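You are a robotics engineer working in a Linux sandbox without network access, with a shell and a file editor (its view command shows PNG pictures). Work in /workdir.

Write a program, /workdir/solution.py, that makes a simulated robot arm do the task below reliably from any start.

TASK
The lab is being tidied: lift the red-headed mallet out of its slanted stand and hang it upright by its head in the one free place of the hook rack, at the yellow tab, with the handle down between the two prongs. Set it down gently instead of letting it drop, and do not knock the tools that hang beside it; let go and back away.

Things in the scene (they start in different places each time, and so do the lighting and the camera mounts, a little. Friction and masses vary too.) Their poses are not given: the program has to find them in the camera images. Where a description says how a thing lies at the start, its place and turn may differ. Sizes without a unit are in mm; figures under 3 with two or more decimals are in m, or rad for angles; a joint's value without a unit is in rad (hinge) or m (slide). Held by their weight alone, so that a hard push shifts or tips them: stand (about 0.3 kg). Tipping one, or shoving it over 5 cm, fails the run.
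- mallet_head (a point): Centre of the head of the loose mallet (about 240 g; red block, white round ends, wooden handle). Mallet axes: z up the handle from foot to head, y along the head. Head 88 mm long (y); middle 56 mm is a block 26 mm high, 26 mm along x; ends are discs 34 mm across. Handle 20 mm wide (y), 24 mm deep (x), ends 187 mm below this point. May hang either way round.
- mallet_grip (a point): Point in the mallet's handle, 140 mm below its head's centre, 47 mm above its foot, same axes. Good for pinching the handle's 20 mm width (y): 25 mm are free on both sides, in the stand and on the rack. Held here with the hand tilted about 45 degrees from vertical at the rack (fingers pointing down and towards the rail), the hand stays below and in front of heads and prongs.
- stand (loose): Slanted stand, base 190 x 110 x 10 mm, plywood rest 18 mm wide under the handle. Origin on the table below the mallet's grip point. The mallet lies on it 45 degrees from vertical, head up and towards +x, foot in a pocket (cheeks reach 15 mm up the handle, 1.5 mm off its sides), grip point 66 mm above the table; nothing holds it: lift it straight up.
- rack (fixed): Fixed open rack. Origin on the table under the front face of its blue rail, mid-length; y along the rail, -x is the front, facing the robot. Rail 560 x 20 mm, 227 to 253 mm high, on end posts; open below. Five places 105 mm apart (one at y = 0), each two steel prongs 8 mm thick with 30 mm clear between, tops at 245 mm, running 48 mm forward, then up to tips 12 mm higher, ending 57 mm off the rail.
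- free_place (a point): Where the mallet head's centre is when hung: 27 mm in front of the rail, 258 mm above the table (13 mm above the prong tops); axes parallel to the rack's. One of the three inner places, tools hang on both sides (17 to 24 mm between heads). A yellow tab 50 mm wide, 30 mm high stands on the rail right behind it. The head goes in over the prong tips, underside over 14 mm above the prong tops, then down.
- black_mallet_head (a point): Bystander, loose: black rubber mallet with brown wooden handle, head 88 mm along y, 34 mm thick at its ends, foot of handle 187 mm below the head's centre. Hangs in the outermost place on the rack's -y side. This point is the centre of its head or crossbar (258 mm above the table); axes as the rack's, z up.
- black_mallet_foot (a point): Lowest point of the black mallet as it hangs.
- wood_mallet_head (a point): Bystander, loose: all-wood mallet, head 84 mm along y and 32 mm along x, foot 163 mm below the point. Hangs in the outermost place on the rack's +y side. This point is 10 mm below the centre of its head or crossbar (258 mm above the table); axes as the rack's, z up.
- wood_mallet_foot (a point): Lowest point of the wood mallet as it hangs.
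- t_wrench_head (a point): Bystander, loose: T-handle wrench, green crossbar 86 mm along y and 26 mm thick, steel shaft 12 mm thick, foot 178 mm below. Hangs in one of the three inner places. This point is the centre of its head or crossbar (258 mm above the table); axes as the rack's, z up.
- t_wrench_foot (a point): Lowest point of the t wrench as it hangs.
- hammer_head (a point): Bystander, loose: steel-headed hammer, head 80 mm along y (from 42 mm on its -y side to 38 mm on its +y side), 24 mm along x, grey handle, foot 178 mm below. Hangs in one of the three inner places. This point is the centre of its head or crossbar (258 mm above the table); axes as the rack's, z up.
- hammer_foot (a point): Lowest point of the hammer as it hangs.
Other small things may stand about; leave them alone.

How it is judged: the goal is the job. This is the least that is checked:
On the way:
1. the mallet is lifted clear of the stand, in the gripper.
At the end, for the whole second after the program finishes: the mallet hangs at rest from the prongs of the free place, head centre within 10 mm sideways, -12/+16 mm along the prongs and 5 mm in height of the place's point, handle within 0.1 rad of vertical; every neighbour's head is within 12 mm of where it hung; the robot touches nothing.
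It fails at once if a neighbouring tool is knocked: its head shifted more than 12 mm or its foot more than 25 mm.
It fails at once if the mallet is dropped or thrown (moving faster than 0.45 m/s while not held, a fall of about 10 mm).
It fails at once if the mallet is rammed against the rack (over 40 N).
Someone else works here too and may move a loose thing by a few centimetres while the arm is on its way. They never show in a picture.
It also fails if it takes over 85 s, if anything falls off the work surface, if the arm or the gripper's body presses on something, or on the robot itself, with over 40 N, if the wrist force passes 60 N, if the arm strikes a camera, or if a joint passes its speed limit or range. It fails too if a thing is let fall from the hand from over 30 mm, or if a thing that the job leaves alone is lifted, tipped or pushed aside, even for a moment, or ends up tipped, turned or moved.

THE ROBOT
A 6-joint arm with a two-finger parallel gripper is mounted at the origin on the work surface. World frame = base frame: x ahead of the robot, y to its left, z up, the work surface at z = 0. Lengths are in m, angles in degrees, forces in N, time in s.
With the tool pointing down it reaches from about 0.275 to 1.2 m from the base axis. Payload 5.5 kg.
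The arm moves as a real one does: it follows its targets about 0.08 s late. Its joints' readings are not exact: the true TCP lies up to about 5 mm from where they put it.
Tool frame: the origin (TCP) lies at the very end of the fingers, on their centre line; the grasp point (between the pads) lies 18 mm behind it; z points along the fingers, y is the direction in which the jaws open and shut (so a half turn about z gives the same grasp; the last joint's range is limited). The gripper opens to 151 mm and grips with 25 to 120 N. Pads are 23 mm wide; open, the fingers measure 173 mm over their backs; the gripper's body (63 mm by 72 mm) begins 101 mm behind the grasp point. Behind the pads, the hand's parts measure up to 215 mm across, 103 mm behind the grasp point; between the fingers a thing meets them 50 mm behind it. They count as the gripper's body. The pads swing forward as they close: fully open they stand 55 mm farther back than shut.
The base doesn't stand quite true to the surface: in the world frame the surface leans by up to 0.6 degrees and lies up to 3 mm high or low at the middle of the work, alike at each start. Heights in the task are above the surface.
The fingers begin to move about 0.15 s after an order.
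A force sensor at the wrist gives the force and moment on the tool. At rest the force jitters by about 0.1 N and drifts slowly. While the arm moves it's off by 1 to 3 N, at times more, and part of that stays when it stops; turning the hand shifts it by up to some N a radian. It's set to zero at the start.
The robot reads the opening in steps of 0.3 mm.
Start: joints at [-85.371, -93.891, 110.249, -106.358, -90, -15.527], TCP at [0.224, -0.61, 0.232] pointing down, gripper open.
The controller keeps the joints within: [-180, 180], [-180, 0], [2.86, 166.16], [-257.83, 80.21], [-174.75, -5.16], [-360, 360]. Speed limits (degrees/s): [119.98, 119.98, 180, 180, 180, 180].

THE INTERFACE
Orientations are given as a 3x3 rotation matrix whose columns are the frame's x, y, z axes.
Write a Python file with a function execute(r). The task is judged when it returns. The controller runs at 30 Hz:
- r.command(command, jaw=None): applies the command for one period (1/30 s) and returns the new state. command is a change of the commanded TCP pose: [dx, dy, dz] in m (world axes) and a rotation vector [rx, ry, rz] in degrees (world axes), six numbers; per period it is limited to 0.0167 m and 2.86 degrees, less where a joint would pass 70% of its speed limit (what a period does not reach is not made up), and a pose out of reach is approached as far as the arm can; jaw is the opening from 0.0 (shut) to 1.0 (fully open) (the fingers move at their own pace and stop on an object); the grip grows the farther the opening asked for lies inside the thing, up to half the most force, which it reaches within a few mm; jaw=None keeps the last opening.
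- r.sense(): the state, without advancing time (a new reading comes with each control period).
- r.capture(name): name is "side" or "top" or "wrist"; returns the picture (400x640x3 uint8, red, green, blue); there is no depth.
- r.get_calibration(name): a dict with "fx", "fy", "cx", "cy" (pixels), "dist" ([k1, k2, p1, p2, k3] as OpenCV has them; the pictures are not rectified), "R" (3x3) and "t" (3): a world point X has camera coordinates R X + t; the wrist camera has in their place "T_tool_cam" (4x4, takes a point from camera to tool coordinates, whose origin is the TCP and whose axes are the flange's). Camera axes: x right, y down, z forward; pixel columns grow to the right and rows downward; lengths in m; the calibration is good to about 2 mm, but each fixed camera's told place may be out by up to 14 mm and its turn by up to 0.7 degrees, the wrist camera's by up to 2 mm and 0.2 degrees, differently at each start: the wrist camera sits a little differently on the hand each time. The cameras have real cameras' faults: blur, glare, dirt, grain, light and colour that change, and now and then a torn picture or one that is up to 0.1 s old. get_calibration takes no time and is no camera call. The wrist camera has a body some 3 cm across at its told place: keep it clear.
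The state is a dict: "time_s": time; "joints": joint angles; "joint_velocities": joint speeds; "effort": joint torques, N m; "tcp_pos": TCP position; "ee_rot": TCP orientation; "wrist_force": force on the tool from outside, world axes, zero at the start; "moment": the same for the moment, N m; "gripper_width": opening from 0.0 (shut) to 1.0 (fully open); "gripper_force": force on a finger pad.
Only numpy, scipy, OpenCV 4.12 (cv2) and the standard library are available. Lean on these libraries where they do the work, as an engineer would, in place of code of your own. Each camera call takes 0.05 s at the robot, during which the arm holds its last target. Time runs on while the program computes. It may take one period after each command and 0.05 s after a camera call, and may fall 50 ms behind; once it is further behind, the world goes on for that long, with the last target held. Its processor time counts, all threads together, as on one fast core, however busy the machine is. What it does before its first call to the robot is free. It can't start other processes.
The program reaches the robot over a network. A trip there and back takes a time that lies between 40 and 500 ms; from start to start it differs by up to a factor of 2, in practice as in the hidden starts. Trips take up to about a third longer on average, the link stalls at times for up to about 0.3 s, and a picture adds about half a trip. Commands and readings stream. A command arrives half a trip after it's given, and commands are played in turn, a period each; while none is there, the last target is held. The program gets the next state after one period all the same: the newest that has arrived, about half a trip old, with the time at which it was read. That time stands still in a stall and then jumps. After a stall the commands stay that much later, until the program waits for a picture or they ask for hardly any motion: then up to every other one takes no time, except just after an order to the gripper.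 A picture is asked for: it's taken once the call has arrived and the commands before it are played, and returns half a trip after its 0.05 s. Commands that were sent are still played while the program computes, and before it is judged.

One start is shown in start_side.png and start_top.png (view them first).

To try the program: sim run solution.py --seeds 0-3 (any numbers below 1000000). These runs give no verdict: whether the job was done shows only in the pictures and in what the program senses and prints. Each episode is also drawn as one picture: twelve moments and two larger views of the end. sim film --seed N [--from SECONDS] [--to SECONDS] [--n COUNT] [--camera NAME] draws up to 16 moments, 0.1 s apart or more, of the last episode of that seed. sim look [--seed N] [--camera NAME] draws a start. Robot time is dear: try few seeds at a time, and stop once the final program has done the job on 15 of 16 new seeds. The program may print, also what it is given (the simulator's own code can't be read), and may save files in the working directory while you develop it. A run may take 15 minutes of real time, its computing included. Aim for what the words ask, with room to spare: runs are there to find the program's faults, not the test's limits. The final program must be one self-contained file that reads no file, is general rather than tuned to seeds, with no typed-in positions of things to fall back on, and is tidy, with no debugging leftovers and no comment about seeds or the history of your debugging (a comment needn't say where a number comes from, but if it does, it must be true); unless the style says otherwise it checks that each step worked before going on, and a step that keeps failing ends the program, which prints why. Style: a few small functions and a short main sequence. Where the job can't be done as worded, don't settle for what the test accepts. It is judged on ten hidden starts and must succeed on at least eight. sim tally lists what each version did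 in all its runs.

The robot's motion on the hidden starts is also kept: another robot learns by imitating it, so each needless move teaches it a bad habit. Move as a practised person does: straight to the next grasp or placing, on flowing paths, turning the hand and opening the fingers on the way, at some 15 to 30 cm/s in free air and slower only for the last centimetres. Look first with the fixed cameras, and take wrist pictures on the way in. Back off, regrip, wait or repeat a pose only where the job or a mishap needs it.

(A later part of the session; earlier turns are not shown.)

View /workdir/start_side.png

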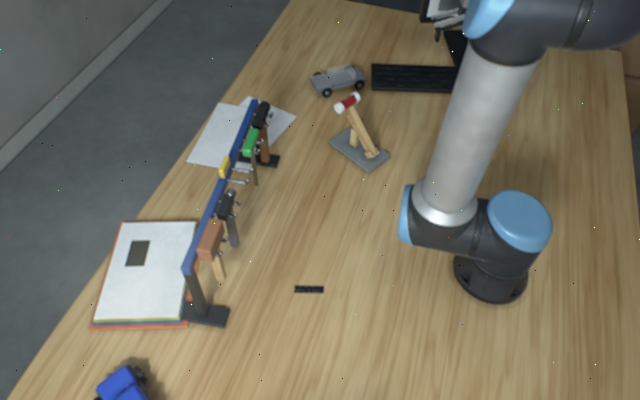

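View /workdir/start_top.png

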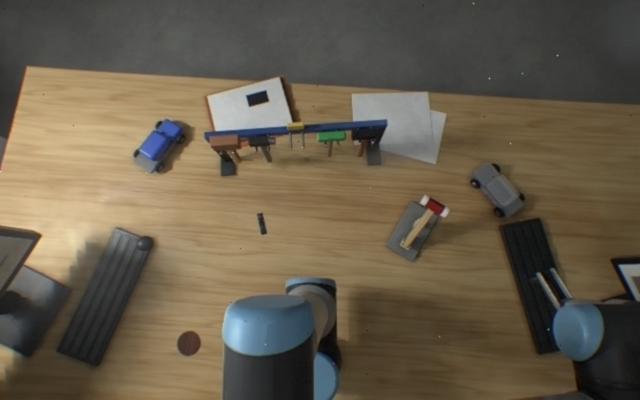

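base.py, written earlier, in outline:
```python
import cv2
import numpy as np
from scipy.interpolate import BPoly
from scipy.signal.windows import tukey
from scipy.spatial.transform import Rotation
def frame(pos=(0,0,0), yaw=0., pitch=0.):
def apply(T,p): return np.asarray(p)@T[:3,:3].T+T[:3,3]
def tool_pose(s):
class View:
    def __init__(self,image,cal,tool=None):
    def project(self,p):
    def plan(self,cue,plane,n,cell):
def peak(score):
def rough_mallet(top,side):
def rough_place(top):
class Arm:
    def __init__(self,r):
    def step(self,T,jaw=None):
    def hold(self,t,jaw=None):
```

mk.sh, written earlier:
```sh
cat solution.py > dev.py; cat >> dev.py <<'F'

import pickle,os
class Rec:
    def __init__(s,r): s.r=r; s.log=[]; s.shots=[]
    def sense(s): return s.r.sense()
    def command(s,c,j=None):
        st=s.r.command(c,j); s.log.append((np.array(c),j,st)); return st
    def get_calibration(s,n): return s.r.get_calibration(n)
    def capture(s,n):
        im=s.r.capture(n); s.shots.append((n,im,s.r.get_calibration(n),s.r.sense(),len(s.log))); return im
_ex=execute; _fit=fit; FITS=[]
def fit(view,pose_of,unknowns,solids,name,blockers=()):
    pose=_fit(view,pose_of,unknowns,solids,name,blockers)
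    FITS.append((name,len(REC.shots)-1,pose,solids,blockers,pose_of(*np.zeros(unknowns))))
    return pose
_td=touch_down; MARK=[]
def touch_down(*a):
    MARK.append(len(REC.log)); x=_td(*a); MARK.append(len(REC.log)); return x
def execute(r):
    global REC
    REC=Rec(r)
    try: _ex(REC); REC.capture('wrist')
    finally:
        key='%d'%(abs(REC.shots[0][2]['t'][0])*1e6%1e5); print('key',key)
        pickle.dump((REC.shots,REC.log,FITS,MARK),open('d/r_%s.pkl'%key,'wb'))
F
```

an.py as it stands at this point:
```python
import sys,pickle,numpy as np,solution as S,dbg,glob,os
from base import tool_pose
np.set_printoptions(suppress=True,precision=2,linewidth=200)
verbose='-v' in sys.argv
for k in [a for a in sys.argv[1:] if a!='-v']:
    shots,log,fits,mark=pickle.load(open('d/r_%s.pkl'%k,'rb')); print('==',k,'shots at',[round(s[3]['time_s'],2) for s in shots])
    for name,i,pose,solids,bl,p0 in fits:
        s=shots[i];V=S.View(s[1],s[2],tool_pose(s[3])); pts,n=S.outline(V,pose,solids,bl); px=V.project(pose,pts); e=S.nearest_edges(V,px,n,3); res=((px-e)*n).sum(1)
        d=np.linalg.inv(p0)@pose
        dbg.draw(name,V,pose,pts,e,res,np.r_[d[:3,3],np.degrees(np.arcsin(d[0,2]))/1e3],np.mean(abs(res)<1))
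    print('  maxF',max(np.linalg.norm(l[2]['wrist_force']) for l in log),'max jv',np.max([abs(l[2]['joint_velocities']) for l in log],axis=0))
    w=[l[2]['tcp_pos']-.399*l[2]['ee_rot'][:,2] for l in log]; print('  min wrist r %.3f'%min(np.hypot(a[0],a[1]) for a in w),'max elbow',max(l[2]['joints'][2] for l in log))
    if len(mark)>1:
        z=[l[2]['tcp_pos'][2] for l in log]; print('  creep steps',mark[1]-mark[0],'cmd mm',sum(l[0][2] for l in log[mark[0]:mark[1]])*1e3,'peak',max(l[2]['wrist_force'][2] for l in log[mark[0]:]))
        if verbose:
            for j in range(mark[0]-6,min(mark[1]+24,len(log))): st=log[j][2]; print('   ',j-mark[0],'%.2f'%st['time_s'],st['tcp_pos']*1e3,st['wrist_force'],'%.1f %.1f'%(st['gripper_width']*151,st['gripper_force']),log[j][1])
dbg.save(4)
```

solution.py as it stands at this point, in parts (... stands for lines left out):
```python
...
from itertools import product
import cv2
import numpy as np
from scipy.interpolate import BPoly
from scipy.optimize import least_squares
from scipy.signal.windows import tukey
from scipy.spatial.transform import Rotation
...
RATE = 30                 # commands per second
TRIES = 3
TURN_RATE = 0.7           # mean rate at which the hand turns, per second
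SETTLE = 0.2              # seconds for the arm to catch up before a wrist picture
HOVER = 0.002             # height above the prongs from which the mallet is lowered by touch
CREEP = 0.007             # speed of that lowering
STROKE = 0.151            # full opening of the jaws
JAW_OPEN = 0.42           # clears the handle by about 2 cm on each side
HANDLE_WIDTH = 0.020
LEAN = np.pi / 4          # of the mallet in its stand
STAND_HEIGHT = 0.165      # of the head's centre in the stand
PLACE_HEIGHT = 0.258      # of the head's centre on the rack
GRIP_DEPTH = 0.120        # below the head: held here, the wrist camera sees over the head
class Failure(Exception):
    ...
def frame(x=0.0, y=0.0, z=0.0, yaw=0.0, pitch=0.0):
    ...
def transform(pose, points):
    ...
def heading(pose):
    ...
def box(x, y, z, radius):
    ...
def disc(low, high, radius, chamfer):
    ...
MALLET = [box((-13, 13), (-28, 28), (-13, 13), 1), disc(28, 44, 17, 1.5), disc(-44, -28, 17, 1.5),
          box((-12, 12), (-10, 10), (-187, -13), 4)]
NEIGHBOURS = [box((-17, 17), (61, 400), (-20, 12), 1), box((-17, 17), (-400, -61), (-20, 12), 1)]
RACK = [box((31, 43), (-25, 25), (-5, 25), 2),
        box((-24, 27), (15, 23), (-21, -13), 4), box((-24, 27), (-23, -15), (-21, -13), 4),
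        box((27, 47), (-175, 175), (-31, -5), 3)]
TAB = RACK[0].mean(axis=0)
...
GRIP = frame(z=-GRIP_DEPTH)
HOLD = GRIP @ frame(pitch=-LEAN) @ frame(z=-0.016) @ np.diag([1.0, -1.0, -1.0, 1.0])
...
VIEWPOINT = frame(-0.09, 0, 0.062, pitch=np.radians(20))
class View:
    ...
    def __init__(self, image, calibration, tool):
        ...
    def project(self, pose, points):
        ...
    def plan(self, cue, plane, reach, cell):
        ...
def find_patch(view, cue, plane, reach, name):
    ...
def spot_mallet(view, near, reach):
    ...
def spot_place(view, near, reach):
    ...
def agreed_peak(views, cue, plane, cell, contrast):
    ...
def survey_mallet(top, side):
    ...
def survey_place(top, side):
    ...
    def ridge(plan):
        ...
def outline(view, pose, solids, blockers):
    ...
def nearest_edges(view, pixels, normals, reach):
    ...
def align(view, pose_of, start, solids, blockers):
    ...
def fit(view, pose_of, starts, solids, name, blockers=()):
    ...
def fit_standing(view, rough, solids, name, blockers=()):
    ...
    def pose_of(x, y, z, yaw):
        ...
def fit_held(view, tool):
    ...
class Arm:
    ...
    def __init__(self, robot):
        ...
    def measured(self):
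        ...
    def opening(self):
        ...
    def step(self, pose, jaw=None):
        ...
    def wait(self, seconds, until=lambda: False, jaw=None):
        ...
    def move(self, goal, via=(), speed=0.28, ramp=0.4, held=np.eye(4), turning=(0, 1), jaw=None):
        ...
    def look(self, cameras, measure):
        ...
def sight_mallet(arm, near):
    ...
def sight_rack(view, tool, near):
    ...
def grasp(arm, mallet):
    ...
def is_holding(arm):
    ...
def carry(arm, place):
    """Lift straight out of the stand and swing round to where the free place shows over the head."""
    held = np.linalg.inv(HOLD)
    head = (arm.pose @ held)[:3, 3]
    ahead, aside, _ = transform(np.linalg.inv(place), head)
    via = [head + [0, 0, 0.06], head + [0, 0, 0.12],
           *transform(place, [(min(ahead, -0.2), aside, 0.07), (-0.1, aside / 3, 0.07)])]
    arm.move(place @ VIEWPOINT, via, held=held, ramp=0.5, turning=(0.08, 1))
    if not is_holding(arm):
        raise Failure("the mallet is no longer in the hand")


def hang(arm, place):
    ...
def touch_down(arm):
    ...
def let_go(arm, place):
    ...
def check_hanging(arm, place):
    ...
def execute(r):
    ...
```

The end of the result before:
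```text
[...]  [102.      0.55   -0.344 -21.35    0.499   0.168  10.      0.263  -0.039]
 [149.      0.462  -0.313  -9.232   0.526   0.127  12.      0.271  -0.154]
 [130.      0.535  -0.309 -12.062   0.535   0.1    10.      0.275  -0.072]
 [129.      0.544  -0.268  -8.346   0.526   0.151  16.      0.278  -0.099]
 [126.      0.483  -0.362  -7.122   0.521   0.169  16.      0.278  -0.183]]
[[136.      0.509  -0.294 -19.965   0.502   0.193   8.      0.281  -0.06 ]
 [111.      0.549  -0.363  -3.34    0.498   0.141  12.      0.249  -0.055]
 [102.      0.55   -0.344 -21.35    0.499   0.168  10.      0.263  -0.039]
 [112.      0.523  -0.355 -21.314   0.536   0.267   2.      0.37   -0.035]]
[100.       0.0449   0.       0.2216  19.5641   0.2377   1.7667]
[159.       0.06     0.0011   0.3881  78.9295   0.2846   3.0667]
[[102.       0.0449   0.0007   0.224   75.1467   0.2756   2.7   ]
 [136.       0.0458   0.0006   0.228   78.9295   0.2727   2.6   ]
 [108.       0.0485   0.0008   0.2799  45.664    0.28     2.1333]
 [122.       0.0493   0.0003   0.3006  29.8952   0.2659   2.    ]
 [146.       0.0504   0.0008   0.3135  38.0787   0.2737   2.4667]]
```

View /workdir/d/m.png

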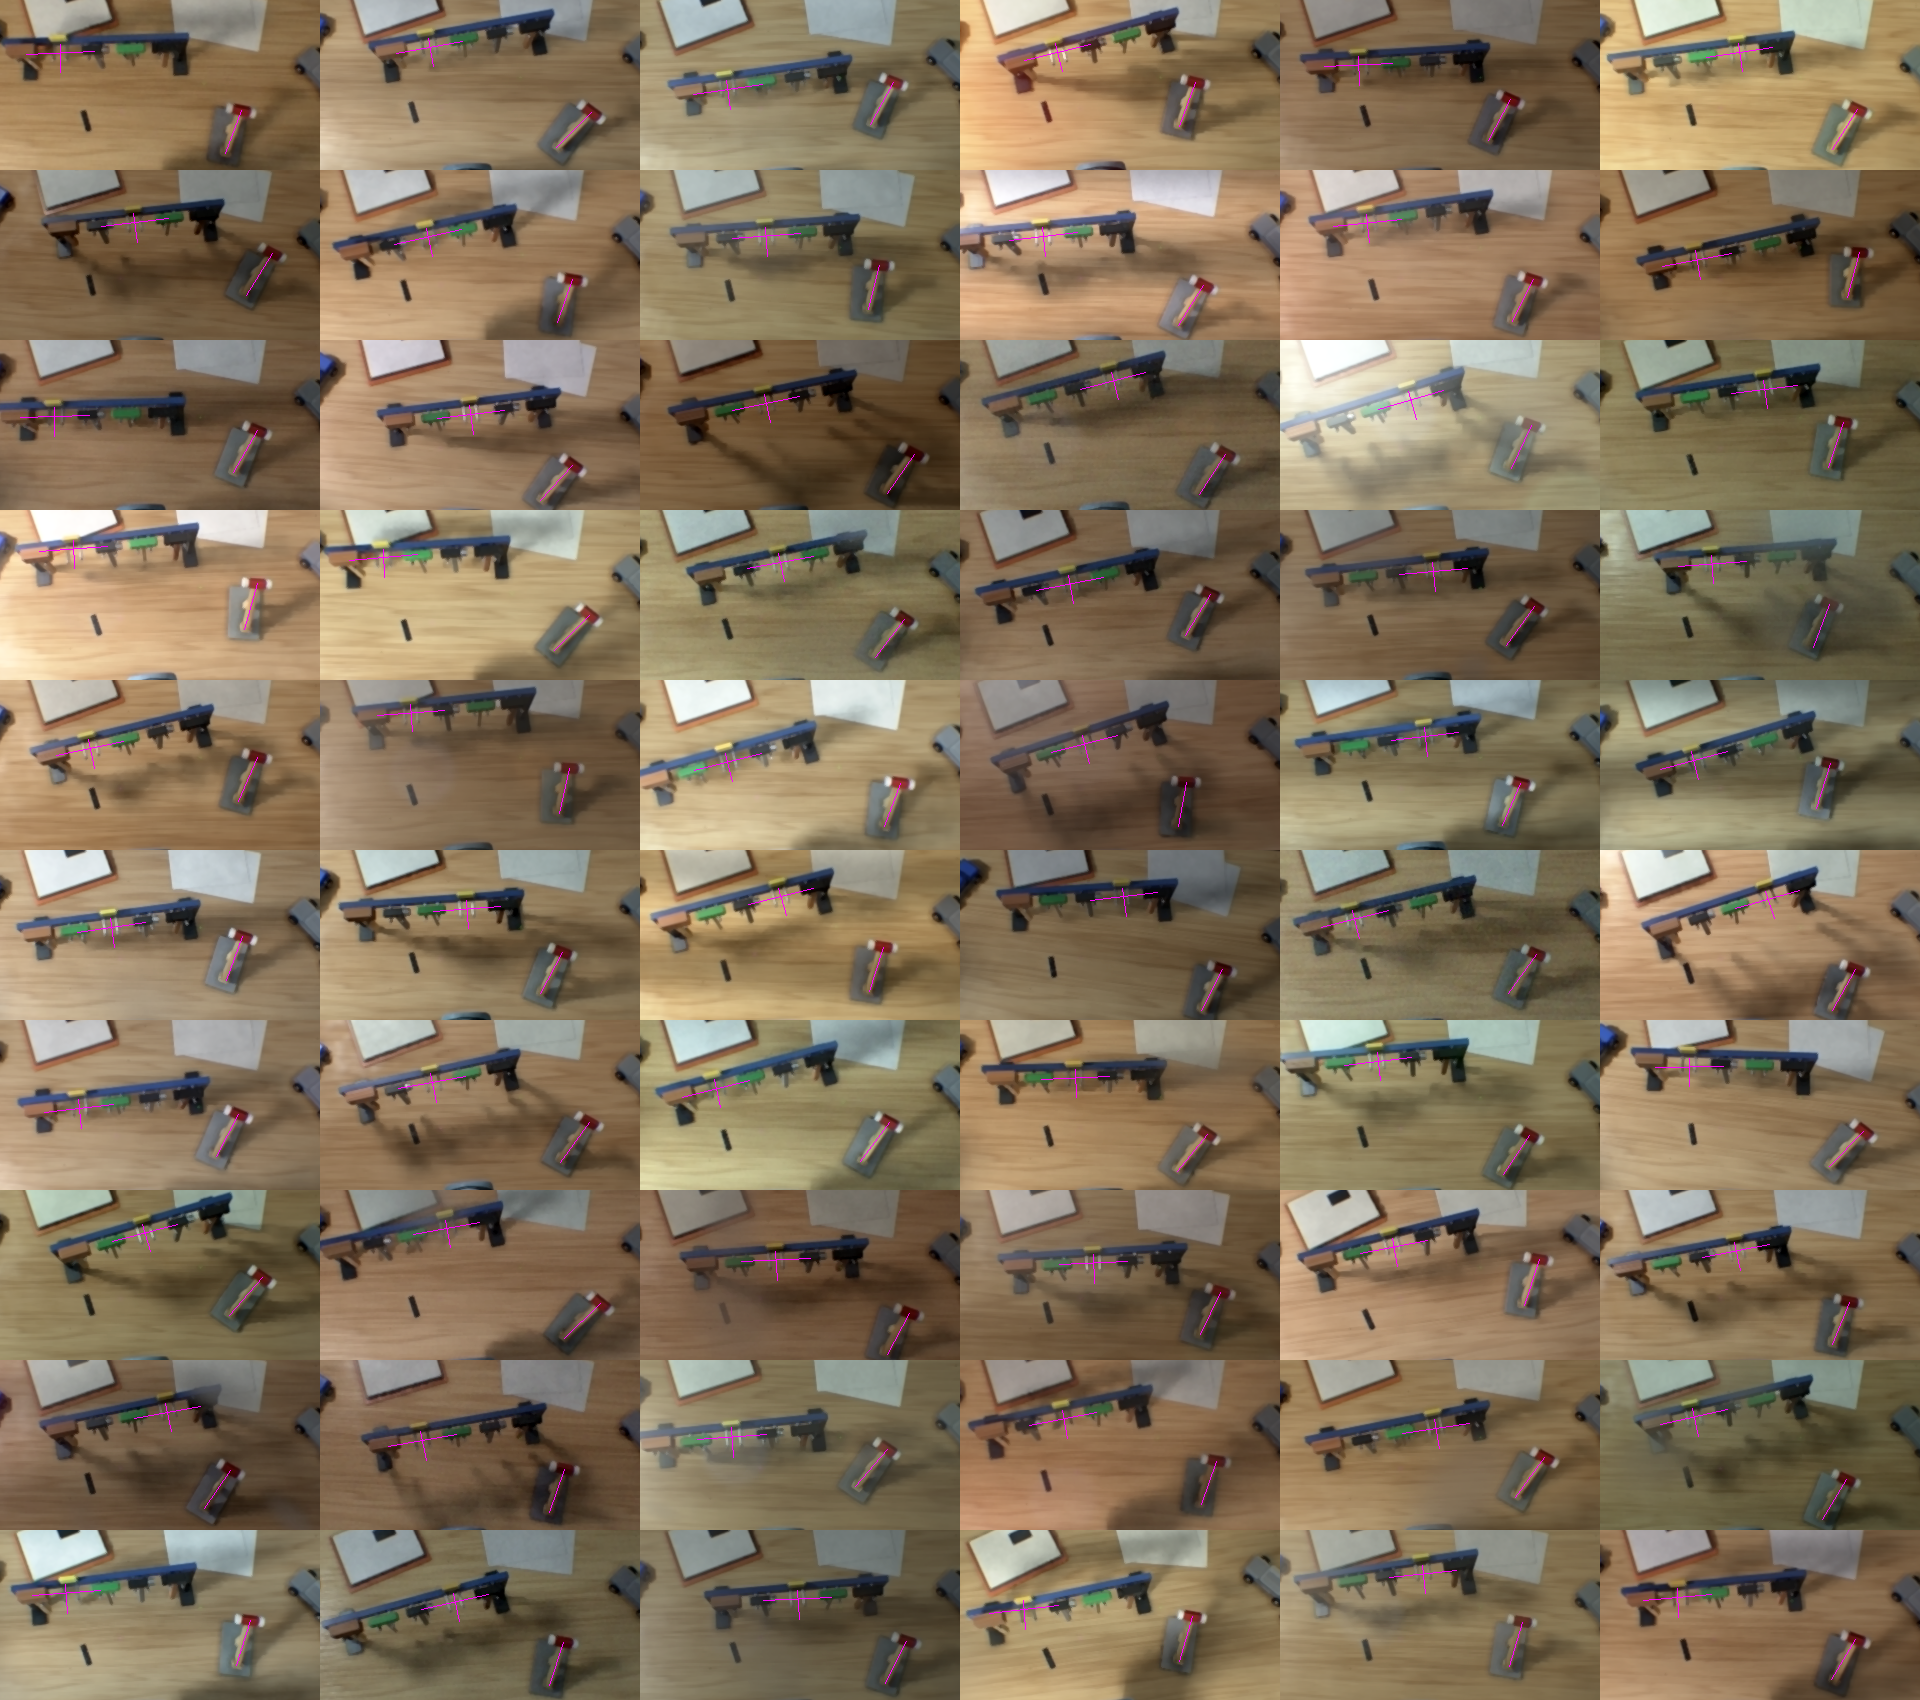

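```bash
cd /workdir; sed -i 's/via, held=held, ramp=0.5,/via, speed=0.26, ramp=0.5, held=held,/' solution.py; sh mk.sh
cat >> an.py <<'E'
for k in [a for a in sys.argv[1:] if a!='-v']:
    shots,log,fits,mark=pickle.load(open('d/r_%s.pkl'%k,'rb')); V=[S.View(s[1],s[2],None) for s in shots[:2]]
    M=S.survey_mallet(*V);P=S.survey_place(*V); m=[f[2] for f in fits if f[0]=='mallet']; r=[f[2] for f in fits if f[0]=='rack']
    print(k,'mallet: look1-survey',(m[0]-M)[:3,3]*1e3,'look2-look1',(m[1]-m[0])[:3,3]*1e3,'rack-survey',(r[0]-P)[:3,3]*1e3 if r else None)
E
sim run dev.py --seeds 102,111,116,123,127,136 | tee d/out; python3 an.py $(awk '/key/{print $2}' d/out)
```

View /workdir/d/m.png

```text
seed 102: ran (15.95 s)
  peaks (forces smoothed over 0.04 s; joint_speed as a share of its limit): {'wrist_N': 11.26, 'joint_speed': 0.61}
  printed:
    The mallet hangs at the yellow tab, [ 0.1  0.  -2.1] mm from the place as sighted.
    key 6423
seed 111: ran (14.52 s, 0.06 s of it while the program computed)
  peaks (forces smoothed over 0.04 s; joint_speed as a share of its limit): {'wrist_N': 10.59, 'joint_speed': 0.53}
  printed:
    The mallet hangs at the yellow tab, [ 0.1 -0.2 -1.5] mm from the place as sighted.
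    key 13356
seed 116: ran (13.63 s, 0.12 s of it while the program computed)
  peaks (forces smoothed over 0.04 s; joint_speed as a share of its limit): {'wrist_N': 12.99, 'joint_speed': 0.46}
  printed:
    The mallet hangs at the yellow tab, [ 0.5  0.1 -1.9] mm from the place as sighted.
    key 24563
seed 123: ran (14.46 s, 0.22 s of it while the program computed)
  peaks (forces smoothed over 0.04 s; joint_speed as a share of its limit): {'wrist_N': 11.49, 'joint_speed': 0.58}
  printed:
    The mallet hangs at the yellow tab, [ 0.5  0.1 -5.3] mm from the place as sighted.
    key 346
seed 127: ran (14.82 s, 0.08 s of it while the program computed)
  peaks (forces smoothed over 0.04 s; joint_speed as a share of its limit): {'wrist_N': 12.55, 'joint_speed': 0.49}
  printed:
    The mallet hangs at the yellow tab, [ 0.1 -0.1 -1.8] mm from the place as sighted.
    key 25655
seed 136: ran (14.46 s, 0.11 s of it while the program computed)
  peaks (forces smoothed over 0.04 s; joint_speed as a share of its limit): {'wrist_N': 12.0, 'joint_speed': 0.62}
  printed:
    The mallet hangs at the yellow tab, [ 0.7  0.1 -1.5] mm from the place as sighted.
    key 10635
seed 102 drawn, picture: /workdir/pics/film_15_102.png
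seed 111 drawn, picture: /workdir/pics/film_15_111.png
seed 116 drawn, picture: /workdir/pics/film_15_116.png
seed 123 drawn, picture: /workdir/pics/film_15_123.png
seed 127 drawn, picture: /workdir/pics/film_15_127.png
seed 136 drawn, picture: /workdir/pics/film_15_136.png
6 run
== 6423 shots at [0.35, 0.84, 3.25, 4.63, 9.67, 14.5]
  mallet       [ 528.4 -351.2  165.4] yaw -23.41 p [ 0.6  1.5  1.2 -0. ] share 0.83 145
  mallet       [ 528.1 -350.9  165.2] yaw -23.38 p [ 0.6  1.   0.8 -0. ] share 0.88 219
  held mallet  [428.2 174.2 319.4] yaw 6.00 p [ 0.3  0.9 -0.1  0.1] share 0.75 223
  rack         [506.9 169.9 255.6] yaw 7.69 p [-4.9 -2.3 -2.4  0. ] share 0.91 215
  hung mallet  [507.  169.9 253.5] yaw 8.48 p [ 0.1  0.  -2.1  0. ] share 0.78 177
  maxF 11.360858784648235 max jv [ 69.27  52.76  26.29 109.22  23.04  59.52]
  min wrist r 0.239 max elbow 162.61744591218857
  creep steps 42 cmd mm -5.366666666666714 peak 11.131128539937057
== 13356 shots at [0.27, 0.65, 3.13, 4.28, 8.88, 13.12]
  mallet       [ 535.4 -355.1  165.2] yaw -4.00 p [-0.1  0.8  0.2 -0. ] share 0.84 147
  mallet       [ 535.6 -355.2  166.9] yaw -4.07 p [-1.1  1.2  1.5 -0. ] share 0.82 222
  held mallet  [420.4 115.1 319.3] yaw 12.00 p [ 0.4  0.4 -0.3  0.2] share 0.79 223
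  rack         [502.6 149.4 256.2] yaw 13.15 p [-2.4 -1.  -1.8  0. ] share 0.89 274
  hung mallet  [502.8 149.2 254.7] yaw 13.95 p [ 0.1 -0.2 -1.5  0. ] share 0.80 178
  maxF 16.751420011257277 max jv [54.88 49.55 26.31 96.13 24.14 53.82]
  min wrist r 0.230 max elbow 163.8169466800615
  creep steps 31 cmd mm -5.600000000000049 peak 11.023315600651001
== 24563 shots at [0.2, 0.51, 2.85, 3.96, 8.04, 12.25]
  mallet       [ 505.7 -315.3  162.7] yaw -21.98 p [ 1.7  0.9 -1.5 -0. ] share 0.79 156
  mallet       [ 505.4 -315.2  165.4] yaw -21.83 p [-0.5  0.8  0.2 -0. ] share 0.80 224
  held mallet  [480.8  38.5 319.8] yaw 16.00 p [-0.8  1.  -0.2 -0.4] share 0.49 224
  rack         [572.8  50.5 258.5] yaw 16.55 p [-5.2  1.1  0.5  0. ] share 0.77 282
  hung mallet  [573.2  50.8 256.6] yaw 16.63 p [ 0.5  0.1 -1.9  0. ] share 0.80 178
  maxF 11.908940515577102 max jv [28.06 37.59 25.06 81.94 34.69 33.14]
  min wrist r 0.288 max elbow 157.9736198548631
  creep steps 29 cmd mm -5.8333333333333846 peak 11.219044805487123
== 346 shots at [0.24, 0.56, 3.08, 4.23, 8.34, 13.07]
  mallet       [ 492.9 -259.2  165.9] yaw -23.70 p [-0.7  1.2  0.5 -0. ] share 0.89 148
  mallet       [ 492.9 -259.   166.5] yaw -23.55 p [-1.2  1.1  1.  -0. ] share 0.84 220
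  held mallet  [522.9 110.4 319.5] yaw 6.00 p [-0.2  0.6 -0.1 -0.1] share 0.70 223
  rack         [597.6 107.6 261.2] yaw 5.58 p [-6.4  2.   3.2  0. ] share 0.70 270
  hung mallet  [598.1 107.7 255.9] yaw 6.65 p [ 0.5  0.1 -5.3  0. ] share 0.78 179
  maxF 22.553151225107477 max jv [ 40.67  46.58  23.12 103.68  15.59  30.91]
  min wrist r 0.324 max elbow 156.59700283577163
  creep steps 44 cmd mm -9.10000000000008 peak 10.718849485988533
== 25655 shots at [0.35, 0.82, 3.39, 4.64, 8.7, 13.39]
  mallet       [ 467.7 -245.1  164.5] yaw -6.92 p [-0.1  0.6 -0.8 -0. ] share 0.89 147
  mallet       [ 467.5 -245.   165.4] yaw -6.75 p [-0.7  0.7 -0.1 -0. ] share 0.85 220
  held mallet  [513.   45.6 319.3] yaw 16.00 p [ 0.2  0.9 -0.2  0.1] share 0.66 223
  rack         [586.8  61.6 256.7] yaw 16.15 p [-3.4  1.6 -1.3  0. ] share 0.81 260
  hung mallet  [586.9  61.6 254.9] yaw 16.59 p [ 0.1 -0.1 -1.8  0. ] share 0.75 177
  maxF 36.1406750748952 max jv [28.79 40.91 24.06 88.42 32.15 41.69]
  min wrist r 0.317 max elbow 157.51441610973157
  creep steps 38 cmd mm -5.600000000000049 peak 11.930514970790403
== 10635 shots at [0.26, 0.62, 3.09, 4.27, 8.89, 13.07]
  mallet       [ 509.4 -286.   165.9] yaw -22.42 p [ 0.1  1.2  1.4 -0. ] share 0.80 145
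  mallet       [ 508.8 -285.8  165.4] yaw -22.17 p [-0.   0.9  0.5 -0. ] share 0.88 217
  held mallet  [426.4 197.8 319. ] yaw 8.01 p [ 0.4  2.  -0.4  0.2] share 0.80 222
  rack         [507.4 194.5 255.5] yaw 8.69 p [-1.1  0.3 -2.5  0. ] share 0.76 263
  hung mallet  [508.1 194.7 254. ] yaw 9.31 p [ 0.7  0.1 -1.5  0. ] share 0.81 176
  maxF 21.657642767923623 max jv [ 65.73  53.    25.3  110.66  21.83  54.81]
  min wrist r 0.245 max elbow 161.71970980042008
  creep steps 27 cmd mm -4.900000000000043 peak 11.422584322075442
6423 mallet: look1-survey [-16.21  -4.47   0.45] look2-look1 [-0.3   0.34 -0.27] rack-survey [-10.8  -12.7   -2.39]
13356 mallet: look1-survey [-1.91 22.05  0.2 ] look2-look1 [ 0.19 -0.1   1.67] rack-survey [-5.79 16.12 -1.84]
24563 mallet: look1-survey [10.23 -9.65 -2.3 ] look2-look1 [-0.29  0.1   2.74] rack-survey [  4.27 -12.04   0.46]
346 mallet: look1-survey [-11.45  -9.19   0.87] look2-look1 [-0.03  0.22  0.67] rack-survey [-15.25 -11.61   3.18]
25655 mallet: look1-survey [-7.75 -1.81 -0.51] look2-look1 [-0.14  0.12  0.92] rack-survey [-12.97  -7.81  -1.28]
10635 mallet: look1-survey [-12.79  -9.83   0.9 ] look2-look1 [-0.68  0.24 -0.5 ] rack-survey [ -8.31 -13.76  -2.54]
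```

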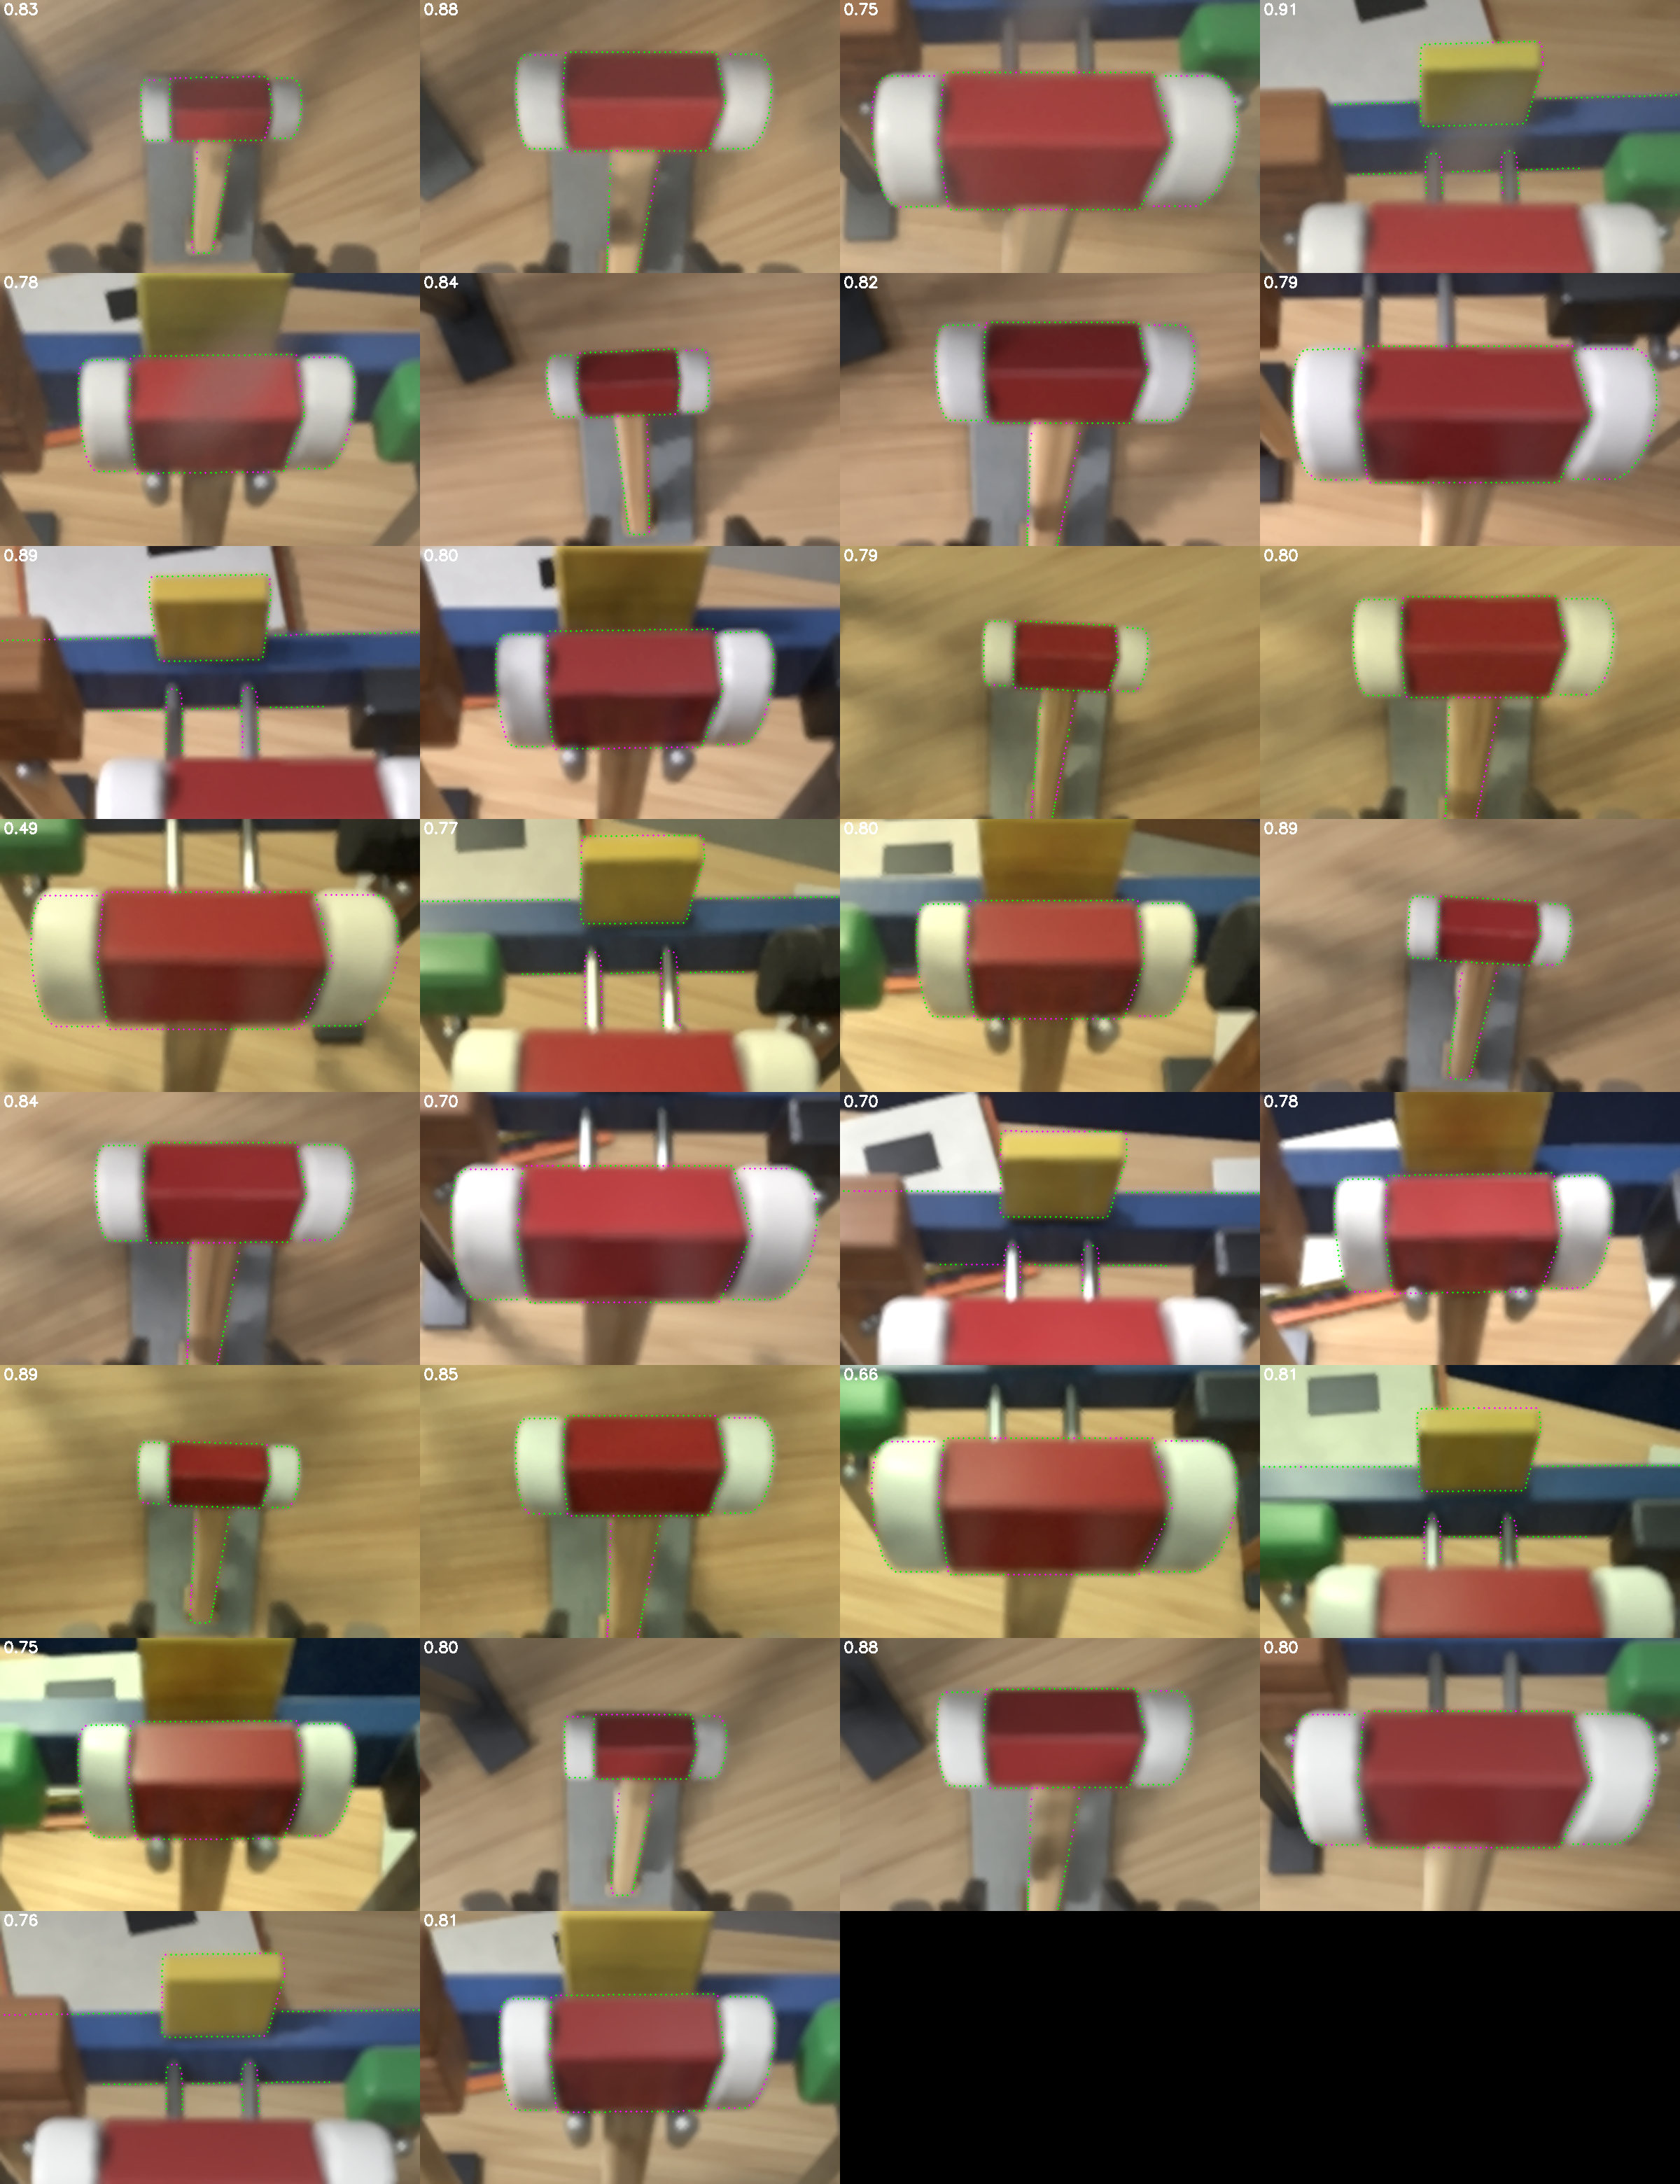

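```bash
cd /workdir; cat > t7.py <<'E'
import pickle,glob,numpy as np,solution as S
from base import tool_pose
np.set_printoptions(suppress=True,precision=1,linewidth=200)
D=[pickle.load(open(f,'rb')) for f in sorted(glob.glob('d/r_*'))]; D=[d for d in D if d[2][-1][0]=='hung mallet']
for sh,log,fits,mark in D:
    l=max(log,key=lambda l:np.linalg.norm(l[2]['wrist_force']))[2]; print(l['time_s'],l['wrist_force'],l['gripper_width']*151,l['gripper_force'])
def V(s): return S.View(s[1],s[2],tool_pose(s[3]))
VR=[V(d[0][d[2][-2][1]]) for d in D]
for br,dr,ch in ((1,17,1.5),(2,17,1.5),(2,17,2.5),(2.6,17,2),(1.5,17,2)):
    M=[S.box((-13,13),(-28,28),(-13,13),br),S.disc(28,44,dr,ch),S.disc(-44,-28,dr,ch)];o=[]
    for d,v in zip(D,VR):
        T=d[2][-3][2]; m,p=S.align(v,lambda x,y,z:T@S.frame(x,y,z),[0,0,0],M,()); o.append((np.mean(m<1.5)*100,np.median(m)*100,p[2]*1e3))
    o=np.array(o);print('held',br,ch,o[:,0],o.mean(0))
for tr,rr,pr in ((2,3,1),(1,3,1),(2,2,1),(1,2,1),(1.5,2.5,1),(1,2,0),(2,3,0),(2,2,0)):
    R=[S.box((31,43),(-25,25),(-5,25),tr)]+S.RACK[1:3]*pr+[S.box((27,47),(-175,175),(-31,-5),rr)];o=[]
    for d,v in zip(D,VR):
        f=d[2][-2];T=f[5]; m,p=S.align(v,lambda x,y,z,a:T@S.frame(x,y,z,a),[0,0,0,0],R,f[4]); o.append((np.mean(m<1.5)*100,(T[2,3]+p[2]-d[2][-1][2][2,3])*1e3))
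    o=np.array(o);print('rack',tr,rr,pr,o[:,0],o[:,1],o[:,1].mean().round(1),o[:,1].std().round(1))
E
python3 t7.py
```

```text
5.55 [-4.2  4.4 20.8] 18.1540450928382 58.058815598487854
5.6083 [-2.5  2.9 16.3] 18.1540450928382 56.8936550617218
11.975 [-2.8  0.3 11.6] 17.89470159151194 61.702059478266165
5.275 [-2.3  2.2 15.3] 18.1540450928382 55.999749120228444
10.8083 [-3.8  1.4 11.2] 18.1540450928382 61.588096003979445
6.0083 [-9.9  8.7 33.7] 18.93207559681698 36.30854308605194
5.4917 [-5.   4.7 21.5] 18.1540450928382 57.349024415016174
11.275 [-3.2 -0.3 11.5] 17.89470159151194 61.83928428799845
12.675 [-2.6 -0.6 11.1] 18.1540450928382 61.653592208308936
held 1 1.5 [89.2 89.2 84.4 90.6 78.6 81.6 83.  79.1 88.3] [84.9 56.5  0. ]
held 2 1.5 [91.  94.1 91.2 89.7 80.9 81.6 85.7 79.9 84.8] [86.5 67.6  0.5]
held 2 2.5 [89.7 94.1 89.4 91.  85.3 85.7 86.6 83.1 86.6] [88.  58.5  1.2]
held 2.6 2 [90.1 88.8 91.1 93.3 84.9 86.7 88.9 78.7 82.5] [87.2 68.5  1. ]
held 1.5 2 [89.2 94.6 86.7 90.2 79.8 83.5 86.2 82.1 82.5] [86.1 56.6  0.6]
rack 2 3 1 [82.  93.8 95.3 93.7 87.3 87.6 81.1 88.  95.8] [2.2 1.5 2.6 2.6 1.9 1.8 5.4 1.4 2.1] 2.4 1.1
rack 1 3 1 [84.2 95.2 93.9 93.  87.2 83.4 81.  86.5 93. ] [ 0.1 -0.2  2.1  2.  -0.1  1.8  4.3  0.5  0.6] 1.3 1.4
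rack 2 2 1 [80.9 83.6 92.  95.9 88.3 92.2 65.2 89.7 93.6] [ 0.4  0.8 -0.4 -0.9 -0.4 -0.7  5.3  0.7  1. ] 0.7 1.8
rack 1 2 1 [82.4 94.5 92.4 95.9 86.9 90.2 62.7 86.8 95.4] [-0.6 -0.7 -0.9 -0.7 -1.  -2.2  4.3  0.3  0. ] -0.2 1.7
rack 1.5 2.5 1 [83.6 94.5 95.2 95.2 87.9 89.6 78.9 88.6 94.9] [0.1 0.6 1.3 0.9 0.2 0.3 3.8 0.6 1.1] 1.0 1.1
rack 1 2 0 [82.1 96.6 95.8 99.1 96.6 94.4 72.  86.4 95.3] [-0.9 -1.1 -1.3 -0.9 -0.8 -2.   3.9  0.7  0. ] -0.3 1.6
rack 2 3 0 [82.1 97.  96.2 96.3 96.2 93.2 85.1 89.4 95.3] [2.2 1.6 3.2 4.  2.3 1.9 5.5 1.4 2.3] 2.7 1.3
rack 2 2 0 [79.9 85.  96.7 99.1 96.6 95.3 72.8 89.4 94.8] [ 0.4  0.4 -1.2 -0.5  0.  -1.   5.   0.7  1. ] 0.5 1.7
```

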